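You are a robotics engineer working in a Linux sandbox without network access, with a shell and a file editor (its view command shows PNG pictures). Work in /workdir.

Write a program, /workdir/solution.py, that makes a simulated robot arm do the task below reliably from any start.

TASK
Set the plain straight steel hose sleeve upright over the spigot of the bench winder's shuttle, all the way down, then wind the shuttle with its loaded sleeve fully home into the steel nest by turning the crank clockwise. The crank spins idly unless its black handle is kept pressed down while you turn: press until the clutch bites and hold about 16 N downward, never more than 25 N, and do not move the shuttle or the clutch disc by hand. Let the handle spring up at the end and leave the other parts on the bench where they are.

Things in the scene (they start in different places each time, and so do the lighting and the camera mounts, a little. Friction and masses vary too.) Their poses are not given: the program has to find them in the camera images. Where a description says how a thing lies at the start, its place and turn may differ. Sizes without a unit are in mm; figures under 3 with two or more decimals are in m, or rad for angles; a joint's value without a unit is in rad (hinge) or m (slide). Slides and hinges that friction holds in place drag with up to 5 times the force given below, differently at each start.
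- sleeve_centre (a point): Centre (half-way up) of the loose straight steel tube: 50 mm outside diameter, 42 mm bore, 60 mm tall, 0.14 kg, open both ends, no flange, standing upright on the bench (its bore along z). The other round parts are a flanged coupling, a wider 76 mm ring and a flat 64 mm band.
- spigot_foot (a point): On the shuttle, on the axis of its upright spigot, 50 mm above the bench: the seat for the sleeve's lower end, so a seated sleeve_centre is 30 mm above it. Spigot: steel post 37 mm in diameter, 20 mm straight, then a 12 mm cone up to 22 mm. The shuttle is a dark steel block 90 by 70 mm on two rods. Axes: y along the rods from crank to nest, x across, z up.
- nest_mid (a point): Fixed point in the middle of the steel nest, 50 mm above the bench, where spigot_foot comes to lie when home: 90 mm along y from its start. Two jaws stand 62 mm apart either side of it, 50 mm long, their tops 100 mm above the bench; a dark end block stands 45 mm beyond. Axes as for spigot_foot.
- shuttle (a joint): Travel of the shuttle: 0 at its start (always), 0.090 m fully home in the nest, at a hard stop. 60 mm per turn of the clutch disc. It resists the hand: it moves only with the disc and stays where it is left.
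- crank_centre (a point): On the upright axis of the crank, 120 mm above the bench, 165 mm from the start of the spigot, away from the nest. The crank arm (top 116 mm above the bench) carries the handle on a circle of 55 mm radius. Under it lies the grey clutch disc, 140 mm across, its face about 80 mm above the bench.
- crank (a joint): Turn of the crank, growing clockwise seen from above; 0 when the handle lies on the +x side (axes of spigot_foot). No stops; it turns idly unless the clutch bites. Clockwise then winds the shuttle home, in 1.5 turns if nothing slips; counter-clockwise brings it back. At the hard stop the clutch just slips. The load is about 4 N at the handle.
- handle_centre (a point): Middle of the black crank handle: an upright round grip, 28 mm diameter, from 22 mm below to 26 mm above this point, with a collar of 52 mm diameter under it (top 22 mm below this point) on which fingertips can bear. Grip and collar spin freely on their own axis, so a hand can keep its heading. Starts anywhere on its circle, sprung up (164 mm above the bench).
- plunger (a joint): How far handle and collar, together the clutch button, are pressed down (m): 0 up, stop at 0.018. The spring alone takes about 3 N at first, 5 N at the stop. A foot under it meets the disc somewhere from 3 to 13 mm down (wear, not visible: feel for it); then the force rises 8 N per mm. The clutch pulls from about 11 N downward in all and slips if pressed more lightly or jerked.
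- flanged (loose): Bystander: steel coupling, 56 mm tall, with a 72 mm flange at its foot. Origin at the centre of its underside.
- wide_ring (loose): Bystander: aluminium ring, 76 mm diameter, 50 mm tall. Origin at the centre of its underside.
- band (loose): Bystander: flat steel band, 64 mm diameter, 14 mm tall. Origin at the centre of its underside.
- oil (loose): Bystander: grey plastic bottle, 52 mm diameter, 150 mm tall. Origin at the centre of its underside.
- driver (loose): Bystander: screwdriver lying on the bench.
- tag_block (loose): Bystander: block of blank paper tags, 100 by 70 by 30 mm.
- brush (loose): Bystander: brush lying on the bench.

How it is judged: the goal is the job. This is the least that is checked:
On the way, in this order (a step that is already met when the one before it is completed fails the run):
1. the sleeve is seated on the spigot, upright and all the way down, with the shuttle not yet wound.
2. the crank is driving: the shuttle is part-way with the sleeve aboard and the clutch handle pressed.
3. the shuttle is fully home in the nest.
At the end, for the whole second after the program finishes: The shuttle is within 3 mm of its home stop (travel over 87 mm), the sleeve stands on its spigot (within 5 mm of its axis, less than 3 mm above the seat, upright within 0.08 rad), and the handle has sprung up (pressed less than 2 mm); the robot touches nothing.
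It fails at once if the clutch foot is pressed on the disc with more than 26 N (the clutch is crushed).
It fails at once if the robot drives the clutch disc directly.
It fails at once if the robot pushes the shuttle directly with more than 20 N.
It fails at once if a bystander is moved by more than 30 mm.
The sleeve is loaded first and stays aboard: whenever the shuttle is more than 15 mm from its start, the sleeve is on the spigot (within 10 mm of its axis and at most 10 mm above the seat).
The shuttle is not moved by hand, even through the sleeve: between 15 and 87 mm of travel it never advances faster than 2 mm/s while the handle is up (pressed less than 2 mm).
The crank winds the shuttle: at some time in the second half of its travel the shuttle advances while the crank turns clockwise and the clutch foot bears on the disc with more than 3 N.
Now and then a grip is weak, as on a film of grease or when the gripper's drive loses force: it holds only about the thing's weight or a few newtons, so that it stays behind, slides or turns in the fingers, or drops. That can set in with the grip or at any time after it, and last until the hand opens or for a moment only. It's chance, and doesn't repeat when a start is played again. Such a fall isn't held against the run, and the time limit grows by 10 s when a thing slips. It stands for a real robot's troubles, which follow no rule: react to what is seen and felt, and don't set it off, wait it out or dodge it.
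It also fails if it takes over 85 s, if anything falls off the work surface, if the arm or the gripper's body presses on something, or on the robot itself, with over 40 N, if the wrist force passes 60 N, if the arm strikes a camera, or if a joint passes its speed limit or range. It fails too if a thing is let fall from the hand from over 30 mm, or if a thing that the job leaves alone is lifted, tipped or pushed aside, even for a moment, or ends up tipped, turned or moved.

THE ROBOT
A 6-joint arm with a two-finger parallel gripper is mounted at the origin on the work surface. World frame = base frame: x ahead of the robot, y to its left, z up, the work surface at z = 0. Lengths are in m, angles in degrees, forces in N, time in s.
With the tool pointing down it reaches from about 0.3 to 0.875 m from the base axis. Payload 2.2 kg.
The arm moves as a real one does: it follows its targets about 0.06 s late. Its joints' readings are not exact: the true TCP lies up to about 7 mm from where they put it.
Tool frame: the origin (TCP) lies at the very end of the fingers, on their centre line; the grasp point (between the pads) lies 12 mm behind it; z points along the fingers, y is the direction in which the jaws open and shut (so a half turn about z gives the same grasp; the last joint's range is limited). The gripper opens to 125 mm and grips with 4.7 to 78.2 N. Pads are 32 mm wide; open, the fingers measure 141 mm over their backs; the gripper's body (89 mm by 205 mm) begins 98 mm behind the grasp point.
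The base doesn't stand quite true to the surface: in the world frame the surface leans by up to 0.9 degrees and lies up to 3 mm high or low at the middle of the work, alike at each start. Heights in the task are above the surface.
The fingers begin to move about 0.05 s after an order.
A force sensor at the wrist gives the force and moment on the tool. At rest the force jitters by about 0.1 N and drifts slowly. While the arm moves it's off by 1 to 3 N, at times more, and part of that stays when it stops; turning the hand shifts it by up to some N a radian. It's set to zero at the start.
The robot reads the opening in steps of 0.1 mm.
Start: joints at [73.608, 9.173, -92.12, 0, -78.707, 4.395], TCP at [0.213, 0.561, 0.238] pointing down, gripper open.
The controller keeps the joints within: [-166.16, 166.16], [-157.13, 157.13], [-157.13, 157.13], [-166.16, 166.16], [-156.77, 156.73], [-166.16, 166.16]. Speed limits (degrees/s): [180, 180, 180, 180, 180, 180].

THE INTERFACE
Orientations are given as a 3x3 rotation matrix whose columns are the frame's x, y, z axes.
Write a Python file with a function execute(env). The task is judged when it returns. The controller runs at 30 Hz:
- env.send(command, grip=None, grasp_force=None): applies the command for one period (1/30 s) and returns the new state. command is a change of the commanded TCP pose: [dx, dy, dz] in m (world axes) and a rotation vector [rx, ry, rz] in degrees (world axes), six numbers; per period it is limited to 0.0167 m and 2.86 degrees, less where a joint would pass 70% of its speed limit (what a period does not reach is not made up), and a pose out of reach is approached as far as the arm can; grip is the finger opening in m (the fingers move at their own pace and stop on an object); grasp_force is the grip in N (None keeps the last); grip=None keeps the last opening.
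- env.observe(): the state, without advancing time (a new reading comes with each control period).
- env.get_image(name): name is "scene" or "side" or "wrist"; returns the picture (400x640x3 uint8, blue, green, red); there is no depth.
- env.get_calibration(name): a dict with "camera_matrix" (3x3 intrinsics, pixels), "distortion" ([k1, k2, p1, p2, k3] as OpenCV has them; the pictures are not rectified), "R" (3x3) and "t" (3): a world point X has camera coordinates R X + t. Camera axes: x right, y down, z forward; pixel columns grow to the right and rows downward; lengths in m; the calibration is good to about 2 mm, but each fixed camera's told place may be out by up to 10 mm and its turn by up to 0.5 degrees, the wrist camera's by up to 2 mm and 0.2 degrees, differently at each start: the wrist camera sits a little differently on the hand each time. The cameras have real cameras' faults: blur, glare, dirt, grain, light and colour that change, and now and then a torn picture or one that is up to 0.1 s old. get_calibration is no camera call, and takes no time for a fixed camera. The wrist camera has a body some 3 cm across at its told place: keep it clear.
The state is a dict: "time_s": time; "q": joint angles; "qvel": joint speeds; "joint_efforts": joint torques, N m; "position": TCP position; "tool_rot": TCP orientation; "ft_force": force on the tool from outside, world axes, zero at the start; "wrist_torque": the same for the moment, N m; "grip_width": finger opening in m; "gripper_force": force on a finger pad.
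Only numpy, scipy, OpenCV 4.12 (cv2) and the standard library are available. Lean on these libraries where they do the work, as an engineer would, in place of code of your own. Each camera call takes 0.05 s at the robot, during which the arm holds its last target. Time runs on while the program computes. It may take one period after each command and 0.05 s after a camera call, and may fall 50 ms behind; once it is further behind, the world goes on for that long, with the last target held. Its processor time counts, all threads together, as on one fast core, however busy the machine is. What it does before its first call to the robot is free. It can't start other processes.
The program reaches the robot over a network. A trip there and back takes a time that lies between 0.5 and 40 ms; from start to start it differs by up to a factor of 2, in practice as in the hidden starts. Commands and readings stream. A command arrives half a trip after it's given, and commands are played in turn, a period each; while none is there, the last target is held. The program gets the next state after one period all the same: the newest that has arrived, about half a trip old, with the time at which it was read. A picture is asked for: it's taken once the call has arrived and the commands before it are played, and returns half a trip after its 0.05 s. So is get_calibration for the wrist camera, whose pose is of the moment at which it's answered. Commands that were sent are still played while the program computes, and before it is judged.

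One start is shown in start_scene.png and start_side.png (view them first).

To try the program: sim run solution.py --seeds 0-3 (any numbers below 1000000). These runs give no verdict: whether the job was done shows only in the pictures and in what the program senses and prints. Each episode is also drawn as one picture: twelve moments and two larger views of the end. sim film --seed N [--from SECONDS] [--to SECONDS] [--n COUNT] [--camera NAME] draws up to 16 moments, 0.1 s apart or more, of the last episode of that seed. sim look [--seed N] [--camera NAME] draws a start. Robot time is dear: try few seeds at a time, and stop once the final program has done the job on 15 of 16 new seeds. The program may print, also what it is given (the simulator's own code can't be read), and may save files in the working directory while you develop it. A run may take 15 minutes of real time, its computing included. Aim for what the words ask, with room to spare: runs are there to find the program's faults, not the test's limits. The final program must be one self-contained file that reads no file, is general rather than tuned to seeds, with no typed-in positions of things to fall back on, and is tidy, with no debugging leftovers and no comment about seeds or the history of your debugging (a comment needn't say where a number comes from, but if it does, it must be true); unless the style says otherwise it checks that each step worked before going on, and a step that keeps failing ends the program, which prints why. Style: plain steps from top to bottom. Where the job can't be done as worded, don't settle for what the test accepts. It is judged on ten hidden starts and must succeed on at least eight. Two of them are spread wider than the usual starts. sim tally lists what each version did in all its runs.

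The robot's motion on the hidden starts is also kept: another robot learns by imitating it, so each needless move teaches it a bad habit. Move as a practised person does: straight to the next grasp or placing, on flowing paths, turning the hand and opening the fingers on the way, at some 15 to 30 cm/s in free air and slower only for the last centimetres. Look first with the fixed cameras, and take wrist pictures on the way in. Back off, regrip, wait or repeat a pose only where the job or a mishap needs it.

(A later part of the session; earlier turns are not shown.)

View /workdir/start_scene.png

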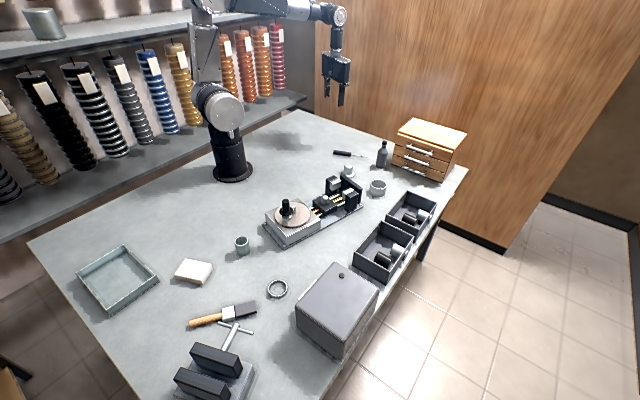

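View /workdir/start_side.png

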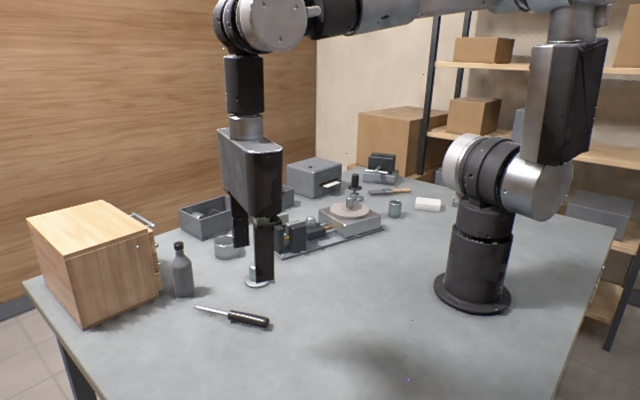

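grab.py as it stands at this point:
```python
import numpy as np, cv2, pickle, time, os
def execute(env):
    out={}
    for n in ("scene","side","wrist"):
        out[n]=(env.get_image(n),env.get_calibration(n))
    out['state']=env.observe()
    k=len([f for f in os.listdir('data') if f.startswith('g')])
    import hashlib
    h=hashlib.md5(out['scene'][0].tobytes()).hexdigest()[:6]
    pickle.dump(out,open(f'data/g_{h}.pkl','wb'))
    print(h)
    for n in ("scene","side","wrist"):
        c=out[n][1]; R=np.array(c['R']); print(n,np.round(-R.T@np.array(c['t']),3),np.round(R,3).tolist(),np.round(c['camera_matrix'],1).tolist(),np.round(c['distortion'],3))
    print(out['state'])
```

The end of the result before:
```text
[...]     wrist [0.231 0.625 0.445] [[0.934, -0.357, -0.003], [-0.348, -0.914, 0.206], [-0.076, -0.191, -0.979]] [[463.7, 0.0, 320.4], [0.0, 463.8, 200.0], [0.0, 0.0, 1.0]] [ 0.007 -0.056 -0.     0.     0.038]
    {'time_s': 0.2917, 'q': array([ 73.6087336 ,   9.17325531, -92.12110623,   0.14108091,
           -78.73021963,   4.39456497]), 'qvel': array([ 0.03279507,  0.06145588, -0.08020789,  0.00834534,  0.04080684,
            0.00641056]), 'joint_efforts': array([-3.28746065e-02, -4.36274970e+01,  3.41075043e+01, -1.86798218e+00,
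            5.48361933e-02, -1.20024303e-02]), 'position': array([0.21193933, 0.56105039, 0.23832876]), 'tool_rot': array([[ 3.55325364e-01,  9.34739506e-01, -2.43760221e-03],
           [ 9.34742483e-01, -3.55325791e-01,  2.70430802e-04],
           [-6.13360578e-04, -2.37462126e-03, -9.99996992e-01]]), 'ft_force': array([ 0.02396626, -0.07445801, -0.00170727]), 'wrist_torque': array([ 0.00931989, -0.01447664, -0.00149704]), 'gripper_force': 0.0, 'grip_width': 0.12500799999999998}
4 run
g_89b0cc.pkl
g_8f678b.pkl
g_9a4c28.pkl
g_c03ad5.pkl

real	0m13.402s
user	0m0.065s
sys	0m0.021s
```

```bash
cd /workdir; cat > grab.py <<'E'
import numpy as np, cv2, pickle, hashlib
def execute(env):
    out={}
    for n in ("scene","side","wrist"):
        out[n]=(env.get_image(n),env.get_calibration(n))
    out['state']=env.observe()
    h=hashlib.md5(out['scene'][0].tobytes()).hexdigest()[:6]
    pickle.dump(out,open(f'data/g_{h}.pkl','wb'))
    print('HASH',h)
E
mv data/g_89b0cc.pkl data/s0.pkl; mv data/g_c03ad5.pkl data/s1.pkl; mv data/g_9a4c28.pkl data/s2.pkl; mv data/g_8f678b.pkl data/s3.pkl
sim run grab.py --seeds 4-15 > log; awk '/^seed/{s=$2; sub(":","",s)} /HASH/{print "mv data/g_"$2".pkl data/s"s".pkl"}' log | sh; ls data
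cat > mont.py <<'E'
import pickle,cv2,numpy as np
for name,(x0,y0,x1,y1) in dict(scene=(170,120,470,330),side=(150,140,450,350)).items():
  for b in range(2):
    t=[]
    for s in range(b*8,b*8+8):
        d=pickle.load(open(f'data/s{s}.pkl','rb'))
        im=cv2.resize(d[name][0][y0:y1,x0:x1],None,fx=2.2,fy=2.2,interpolation=cv2.INTER_CUBIC)
        cv2.putText(im,str(s),(5,25),0,1,(0,0,255),2); t.append(im)
    t.append(t[0]*0)
    cv2.imwrite(f'pics/m_{name}{b}.png',np.vstack([np.hstack(t[i:i+3]) for i in (0,3,6)]))
t=[pickle.load(open(f'data/s{s}.pkl','rb'))['wrist'][0] for s in range(6)]
cv2.imwrite('pics/m_wrist.png',np.vstack([np.hstack(t[i:i+3]) for i in (0,3)]))
E
python3 mont.py
```

View /workdir/pics/m_scene0.png

View /workdir/pics/m_scene1.png

View /workdir/pics/m_side0.png

View /workdir/pics/m_wrist.png

```text
s0.pkl
s1.pkl
s10.pkl
s11.pkl
s12.pkl
s13.pkl
s14.pkl
s15.pkl
s2.pkl
s3.pkl
s4.pkl
s5.pkl
s6.pkl
s7.pkl
s8.pkl
s9.pkl
```

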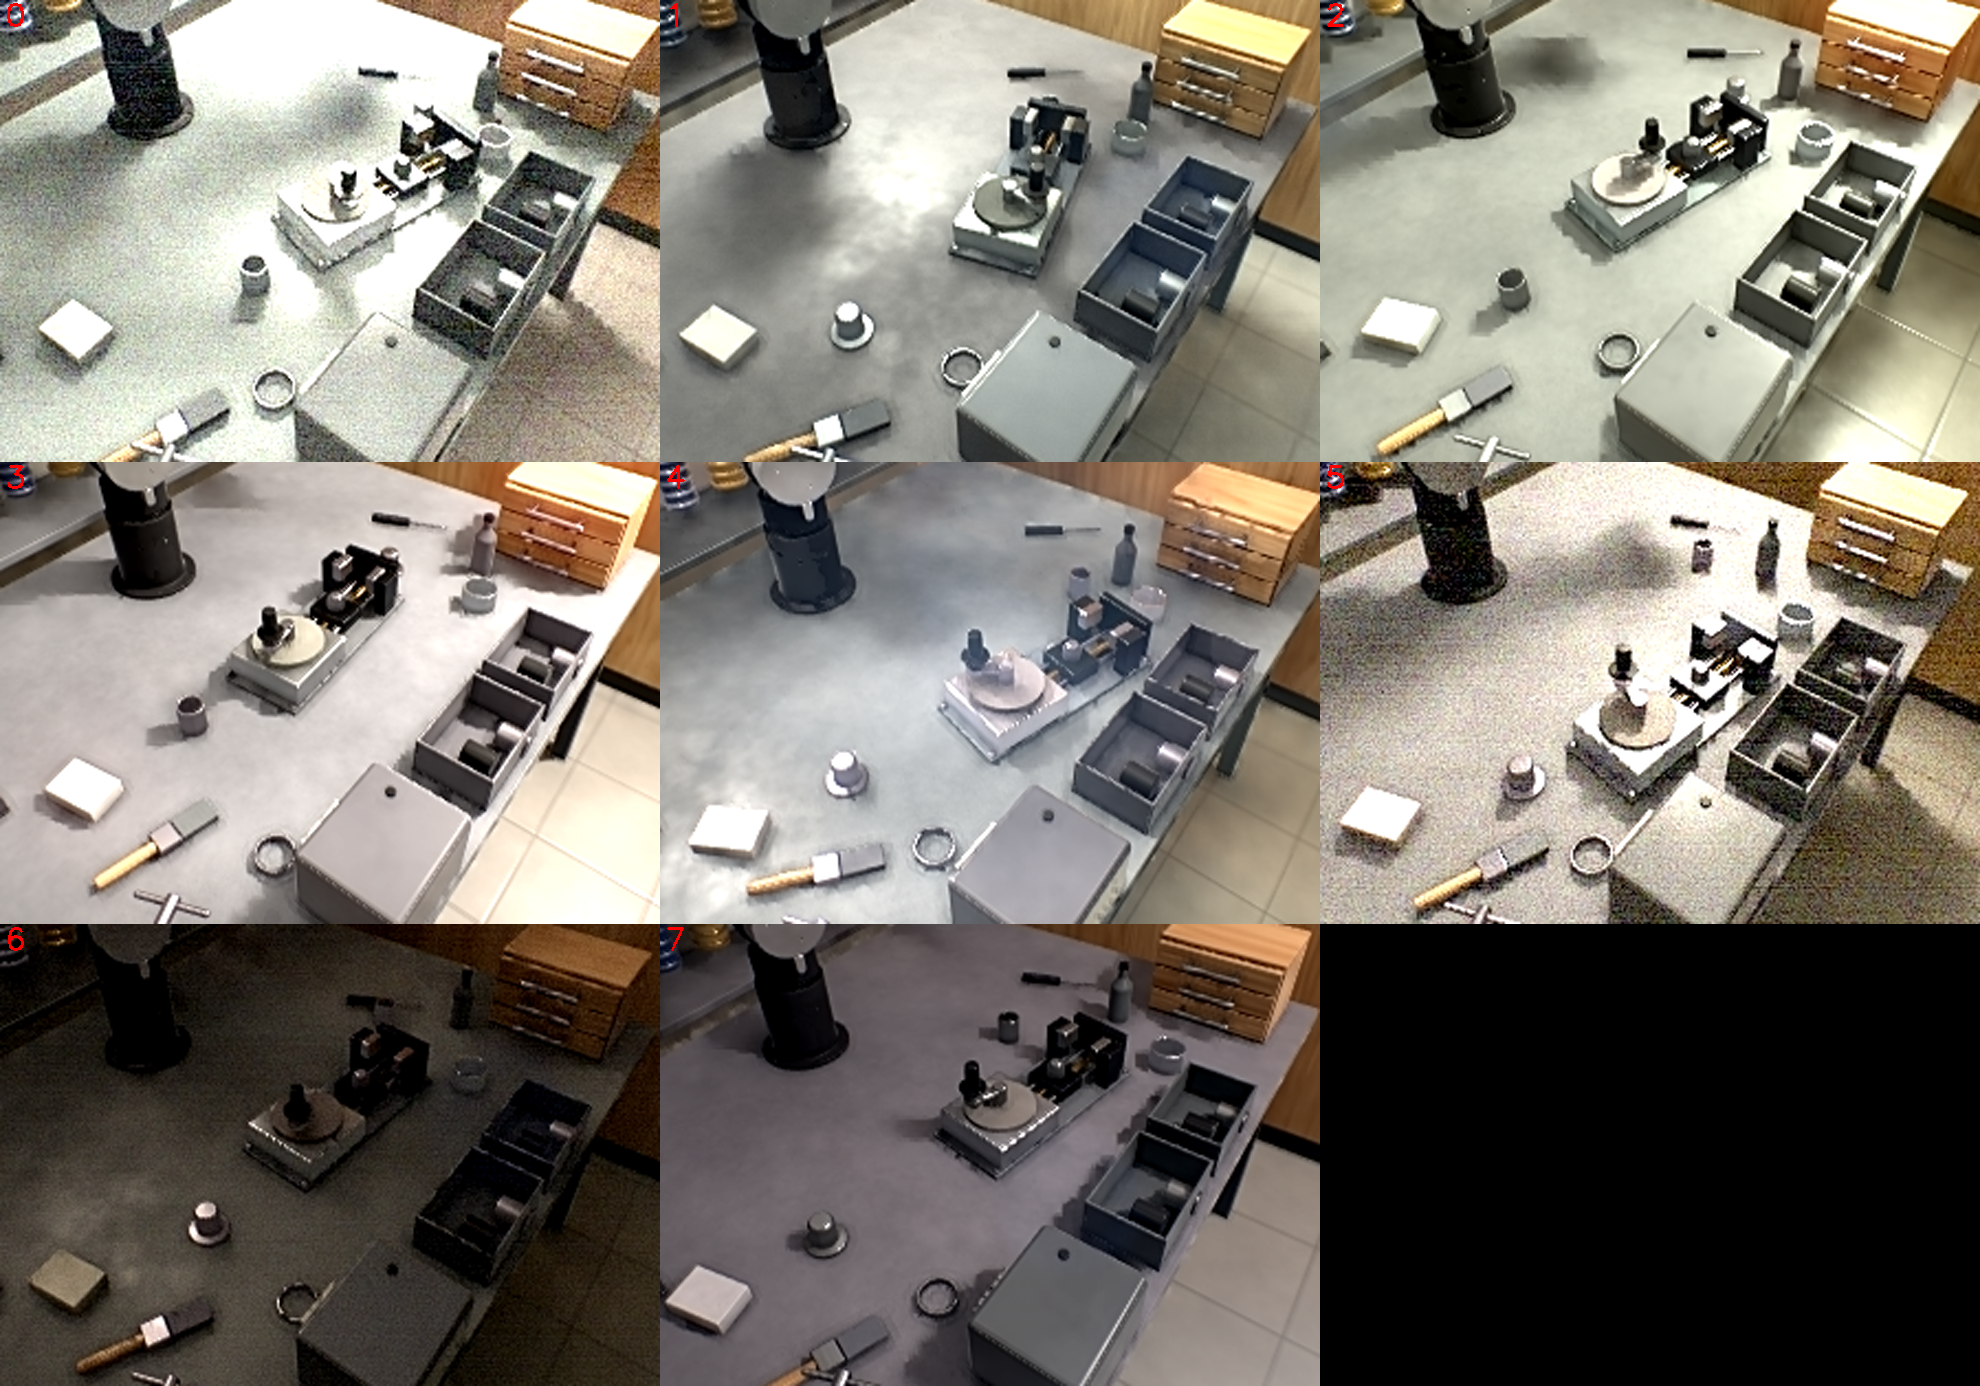

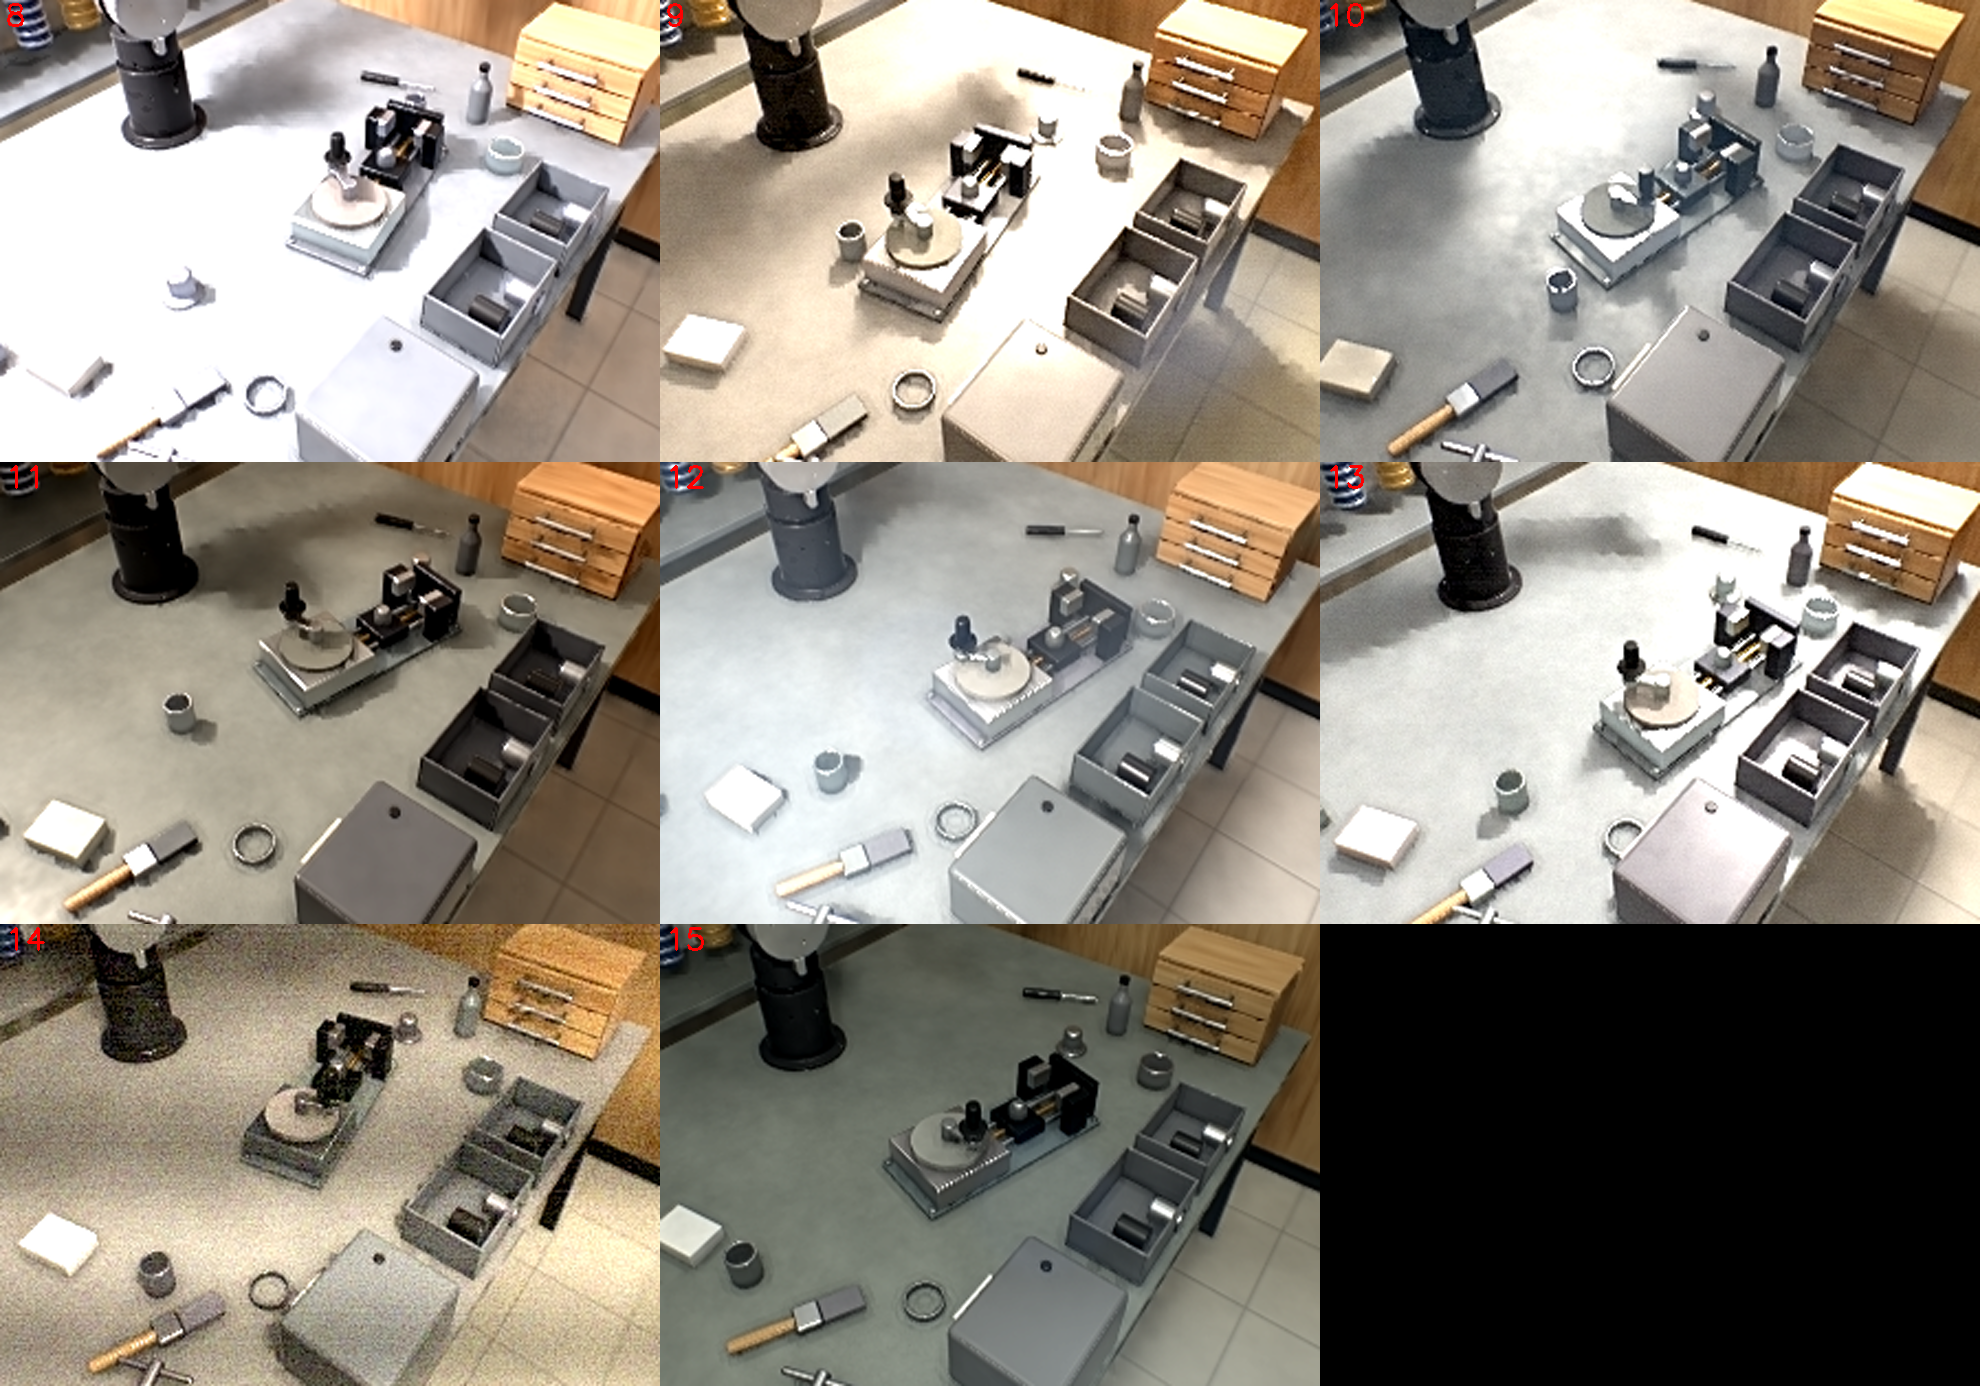

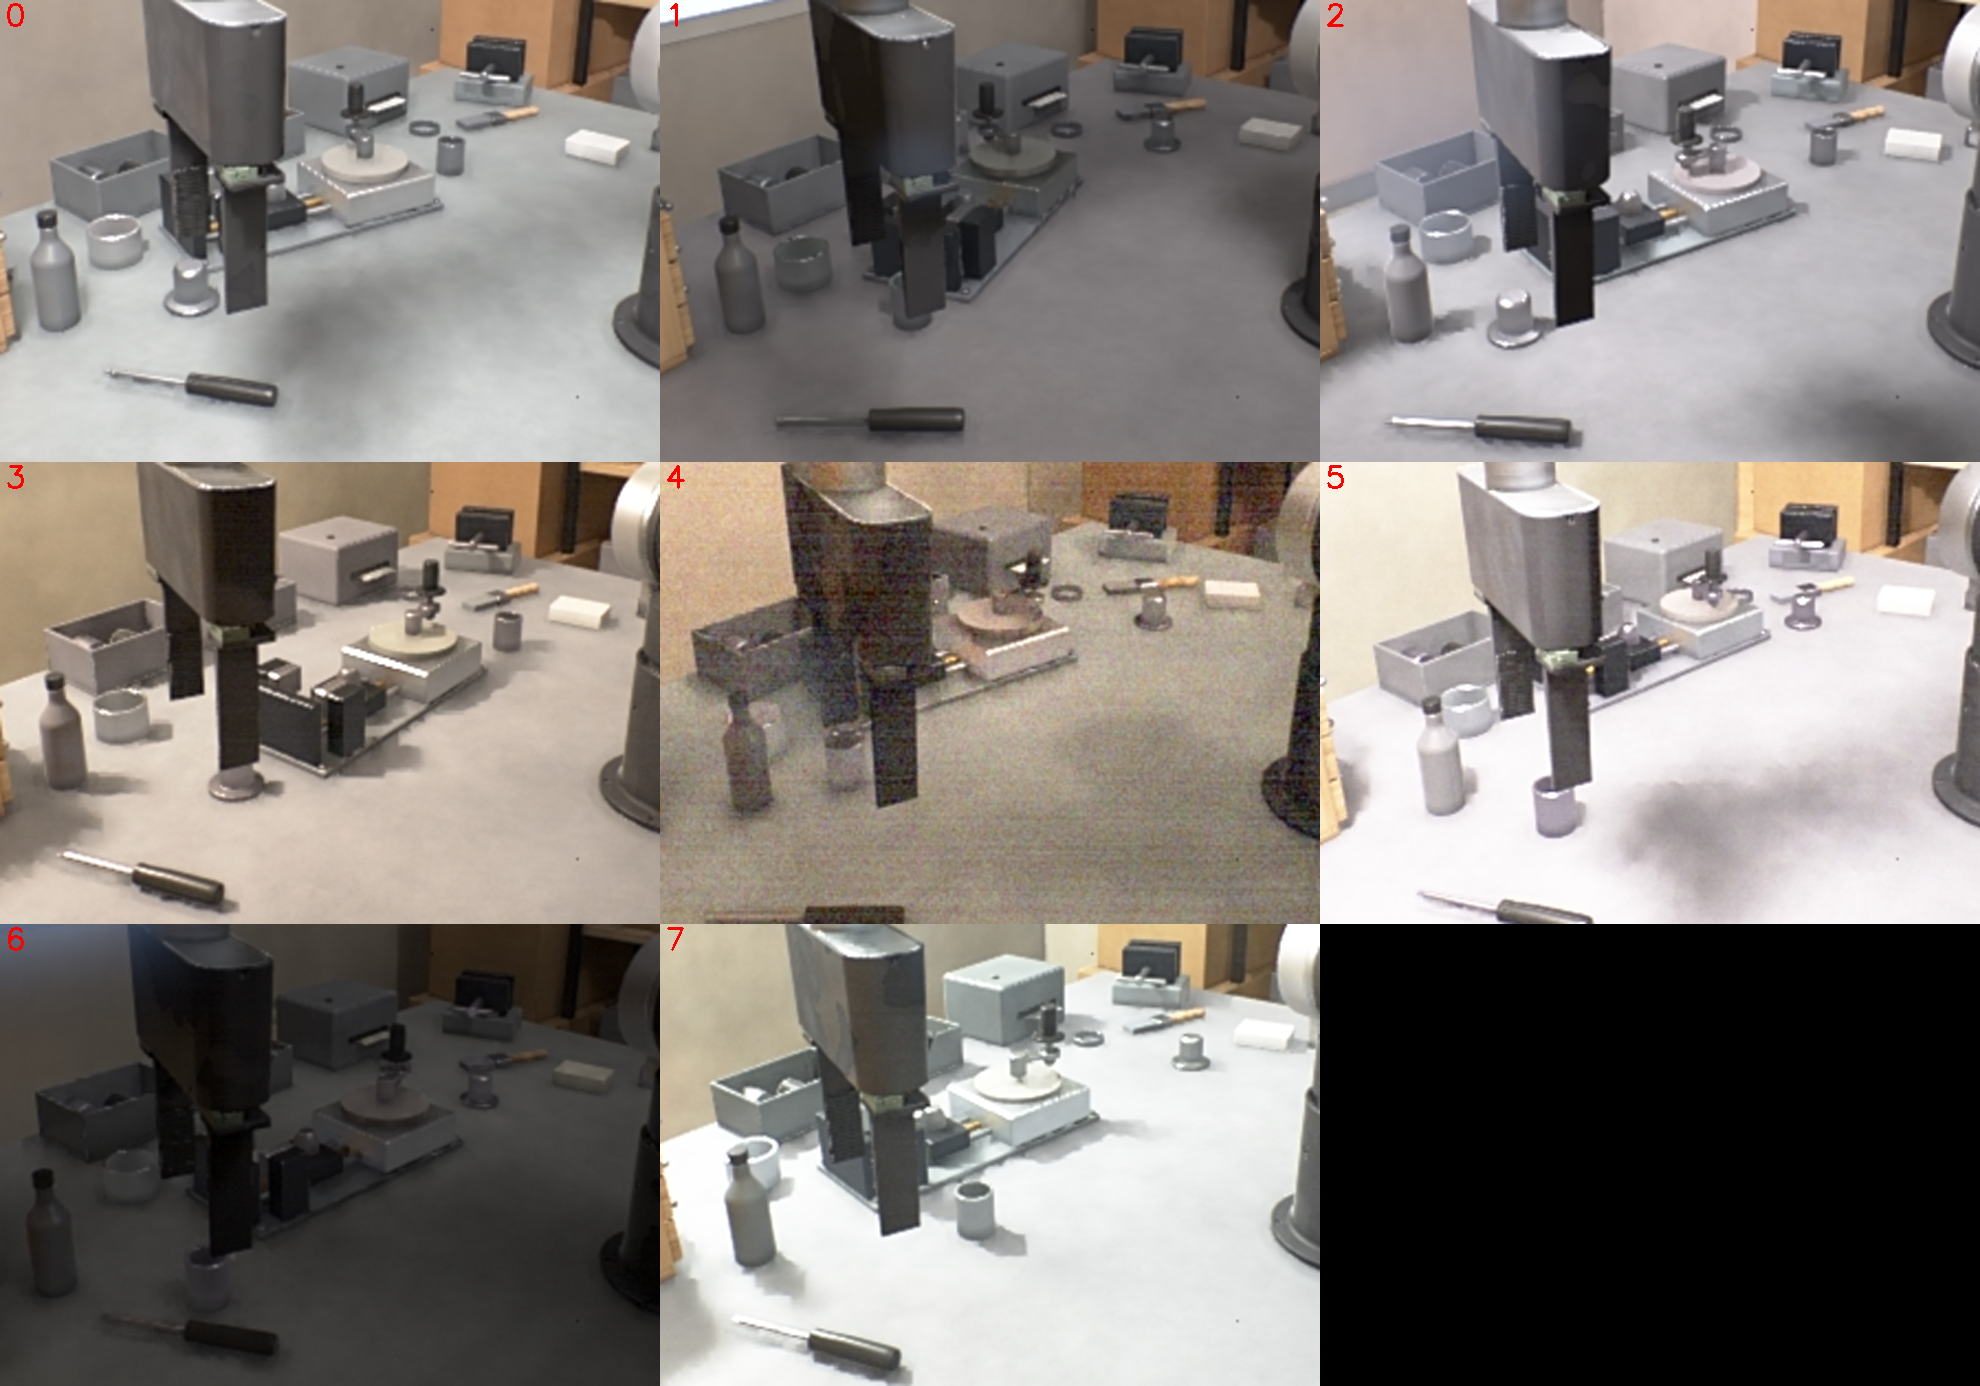

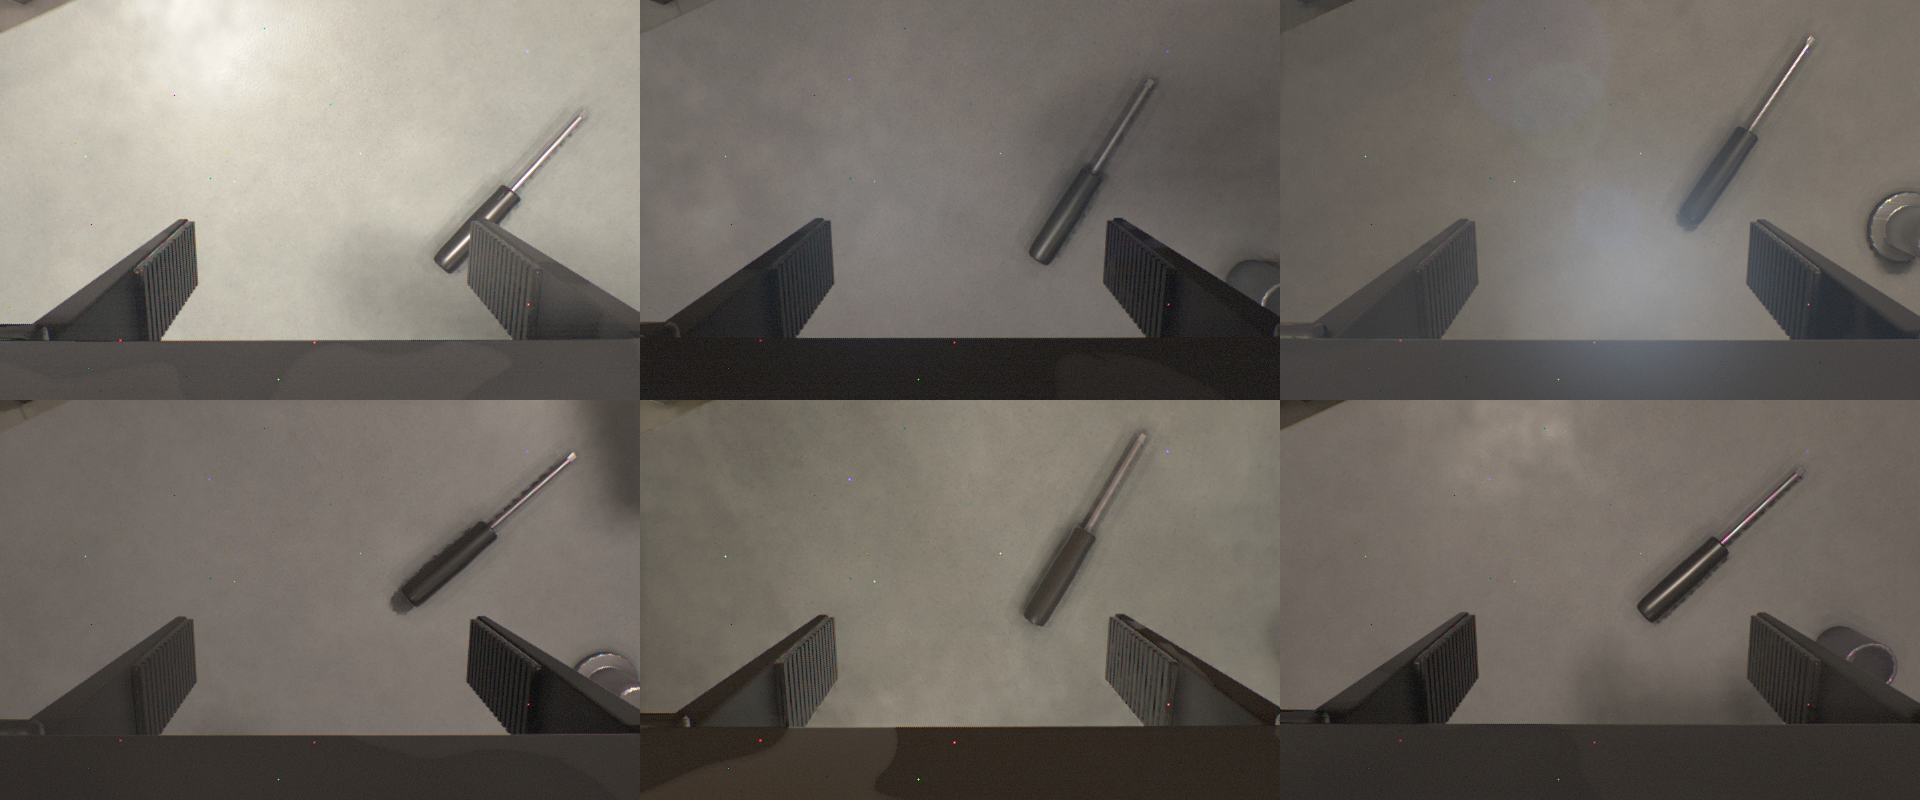

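```bash
cd /workdir; cat > util.py <<'E'
import pickle,cv2,numpy as np
def proj(c,X):
    X=np.asarray(X,float).reshape(-1,3)
    P=X@np.array(c['R']).T+np.array(c['t']); x=P[:,0]/P[:,2]; y=P[:,1]/P[:,2]
    k1,k2,p1,p2,k3=c['distortion']; r=x*x+y*y; f=1+r*(k1+r*(k2+r*k3)); K=np.array(c['camera_matrix'])
    return np.c_[K[0,0]*(x*f+2*p1*x*y+p2*(r+2*x*x))+K[0,2],K[1,1]*(y*f+p1*(r+2*y*y)+2*p2*x*y)+K[1,2]]
def top(im,c,z,xr=(0.1,0.9),yr=(-0.6,0.7),res=0.002):
    xs=np.arange(xr[1],xr[0],-res); ys=np.arange(yr[1],yr[0],-res)
    Y,X=np.meshgrid(ys,xs); uv=proj(c,np.c_[X.ravel(),Y.ravel(),np.full(X.size,z)]).astype(np.float32).reshape(*X.shape,2)
    o=cv2.remap(im,uv[...,0],uv[...,1],cv2.INTER_CUBIC)
    for x in np.arange(-1,1,.1):
        for y in np.arange(-1,1,.1):
            cv2.circle(o,(int((yr[1]-y)/res),int((xr[1]-x)/res)),2 if abs(y)>1e-3 and abs(x-.5)>1e-3 else 4,(0,0,255),-1)
    return o
def load(s): return pickle.load(open(f'data/s{s}.pkl','rb'))
E
python3 -c "
from util import *
t=[top(*load(s)['scene'],0.03) for s in (2,3,7,9,15,14)]
cv2.imwrite('pics/t.png',np.vstack([np.hstack(t[i:i+3]) for i in (0,3)]))"
```

View /workdir/pics/t.png

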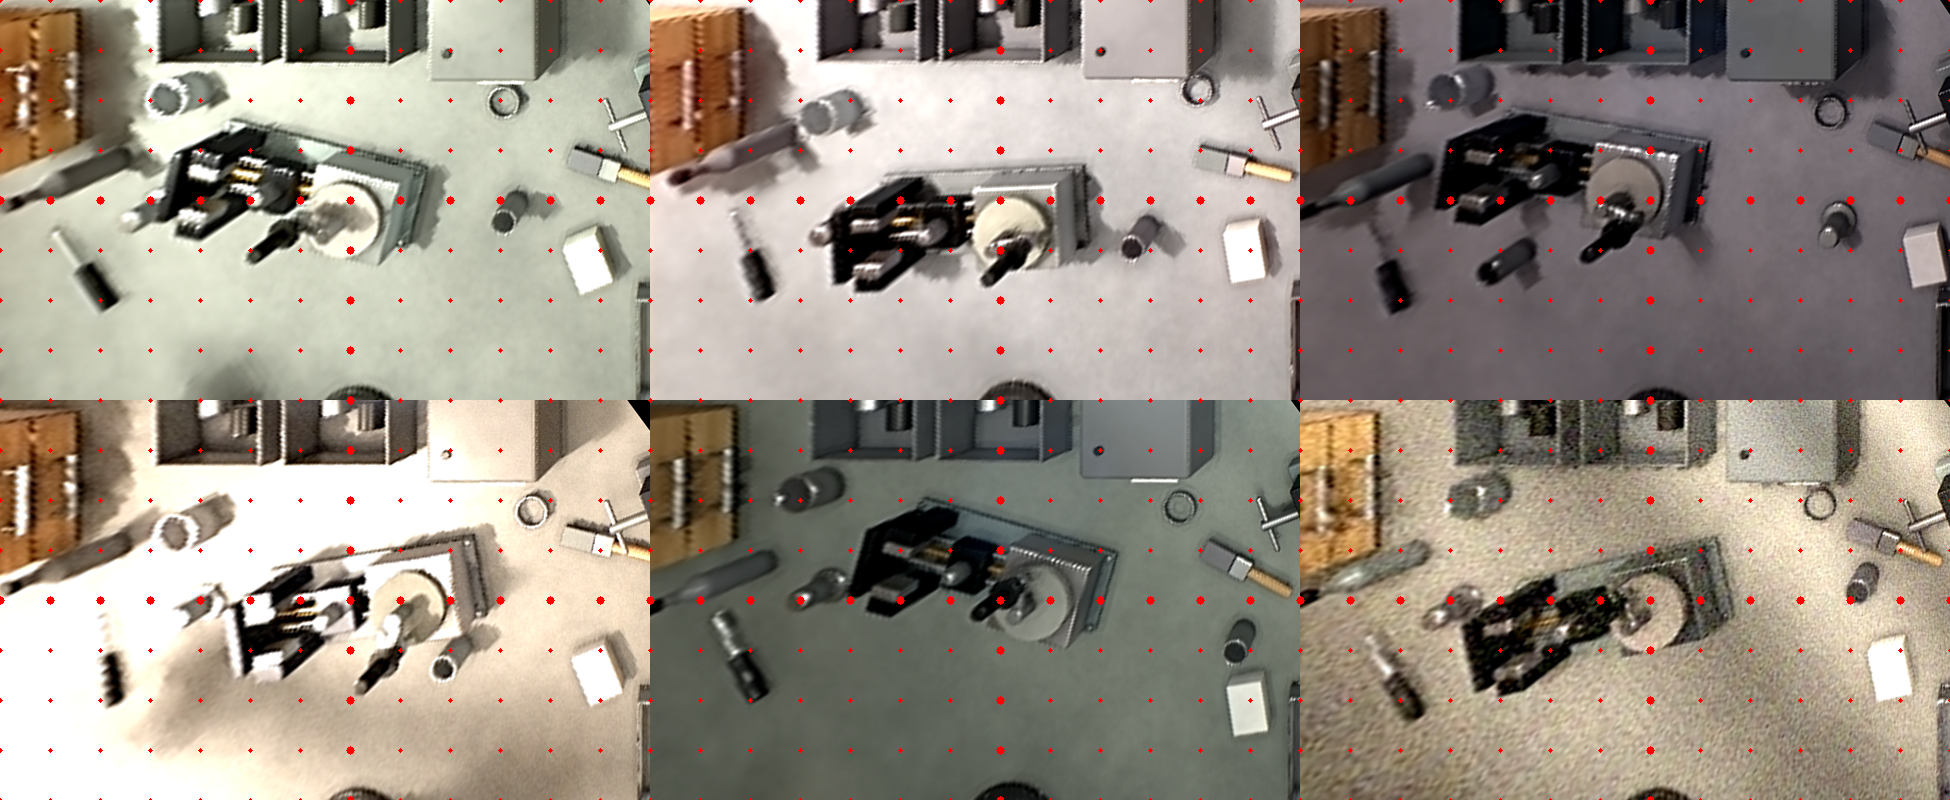

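```bash
cd /workdir; cat > fly.py <<'E'
import numpy as np, cv2, pickle, hashlib
from scipy.spatial.transform import Rotation as Rot
def execute(env):
    shots=[];log=[]
    def shot(n):
        t0=env.observe()['time_s']; im=env.get_image(n); s=env.observe(); c=env.get_calibration(n)
        shots.append((n,im,c,s,t0))
    for n in ("scene","side","scene","side","wrist"): shot(n)
    s=env.observe(); p=s['position'].copy(); R=s['tool_rot'].copy()
    def go(P,h,T):
        nonlocal p,R
        h=np.radians(h); G=np.array([[np.cos(h),np.sin(h),0],[np.sin(h),-np.cos(h),0],[0,0,-1]])
        rv=Rot.from_matrix(G@R.T).as_rotvec(degrees=True); d=np.array(P)-p; n=int(T*30); u0=0
        for i in range(1,n+9):
            u=min(i/n,1); u=u**3*(10-15*u+6*u*u)
            s=env.send(np.r_[d*(u-u0),rv*(u-u0)]); u0=u; log.append((p+d*u,s))
        p=np.array(P); R=G
        shot('wrist')
    go((.42,.35,.25),70,1.4); shot('side')
    go((.50,.20,.25),80,1.)
    go((.50,.05,.25),80,1.)
    go((.50,-.10,.25),60,1.)
    go((.47,-.33,.25),30,1.3)
    go((.48,.08,.28),0,2)
    go((.40,.08,.28),0,.8)
    go((.60,.08,.28),0,1.2)
    h=hashlib.md5(shots[0][1].tobytes()).hexdigest()[:6]
    pickle.dump((shots,log),open(f'data/g_{h}.pkl','wb'))
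    print('HASH',h)
E
cat > runsave.sh <<'E'
#!/bin/bash
# prog seeds prefix
sim run $1 --seeds $2 > log; cat log; awk -v P=$3 '/^seed/{s=$2; sub(":","",s)} /HASH/{print "mv data/g_"$2".pkl data/"P s".pkl"}' log | sh
E
chmod +x runsave.sh; time ./runsave.sh fly.py 1-4 f
python3 -c "
from util import *
for s in (1,2,3,4):
  sh,log=pickle.load(open(f'data/f{s}.pkl','rb'))
  t=[x[1] for x in sh if x[0]=='wrist']
  cv2.imwrite(f'pics/t{s}.png',np.vstack([np.hstack(t[i:i+3]) for i in (0,3,6)]))
  print([(x[4],x[3]['time_s']) for x in sh])
"
```

View /workdir/pics/t2.png

View /workdir/pics/t1.png

```text
seed 1: ran (14.47 s)
  peaks (forces smoothed over 0.04 s; joint_speed as a share of its limit): {'wrist_N': 1.76, 'joint_speed': 0.4}
  printed:
    HASH c03ad5
seed 2: ran (14.52 s)
  peaks (forces smoothed over 0.04 s; joint_speed as a share of its limit): {'wrist_N': 1.76, 'joint_speed': 0.4}
  printed:
    HASH 9a4c28
seed 3: ran (14.79 s)
  peaks (forces smoothed over 0.04 s; joint_speed as a share of its limit): {'wrist_N': 1.77, 'joint_speed': 0.4}
  printed:
    HASH 8f678b
seed 4: ran (14.41 s)
  peaks (forces smoothed over 0.04 s; joint_speed as a share of its limit): {'wrist_N': 1.77, 'joint_speed': 0.4}
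  printed:
    HASH 474ec9
seed 1 drawn, picture: /workdir/pics/film_20_1.png
seed 2 drawn, picture: /workdir/pics/film_20_2.png
seed 3 drawn, picture: /workdir/pics/film_20_3.png
seed 4 drawn, picture: /workdir/pics/film_20_4.png
4 run
[(0.0, 0.0667), (0.0667, 0.1417), (0.1417, 0.225), (0.225, 0.3), (0.3, 0.375), (2.0667, 2.1417), (2.1667, 2.25), (3.5167, 3.6), (4.8917, 4.9667), (6.2583, 6.3417), (7.9333, 8.0167), (10.3083, 10.3833), (11.475, 11.5583), (13.05, 13.1333)]
[(0.0, 0.0667), (0.0667, 0.15), (0.15, 0.225), (0.225, 0.3083), (0.3083, 0.3833), (2.0833, 2.1667), (2.2, 2.275), (3.5417, 3.625), (4.9167, 5.0), (6.2917, 6.3667), (7.9667, 8.0417), (10.3417, 10.4167), (11.5167, 11.6), (13.1, 13.1833)]
[(0.0, 0.075), (0.075, 0.1667), (0.1667, 0.25), (0.25, 0.3417), (0.3417, 0.4333), (2.1417, 2.2417), (2.275, 2.3667), (3.6333, 3.725), (5.0333, 5.1333), (6.4333, 6.525), (8.1333, 8.2333), (10.5417, 10.6333), (11.7417, 11.8333), (13.3417, 13.4417)]
[(0.0, 0.0667), (0.0667, 0.1417), (0.1417, 0.2167), (0.2167, 0.2917), (0.2917, 0.3667), (2.0583, 2.1333), (2.1583, 2.2333), (3.5, 3.575), (4.8667, 4.9417), (6.2333, 6.3083), (7.9, 7.975), (10.2667, 10.3417), (11.4333, 11.5083), (13.0, 13.075)]

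real	1m8.035s
user	0m0.106s
sys	0m0.083s
```

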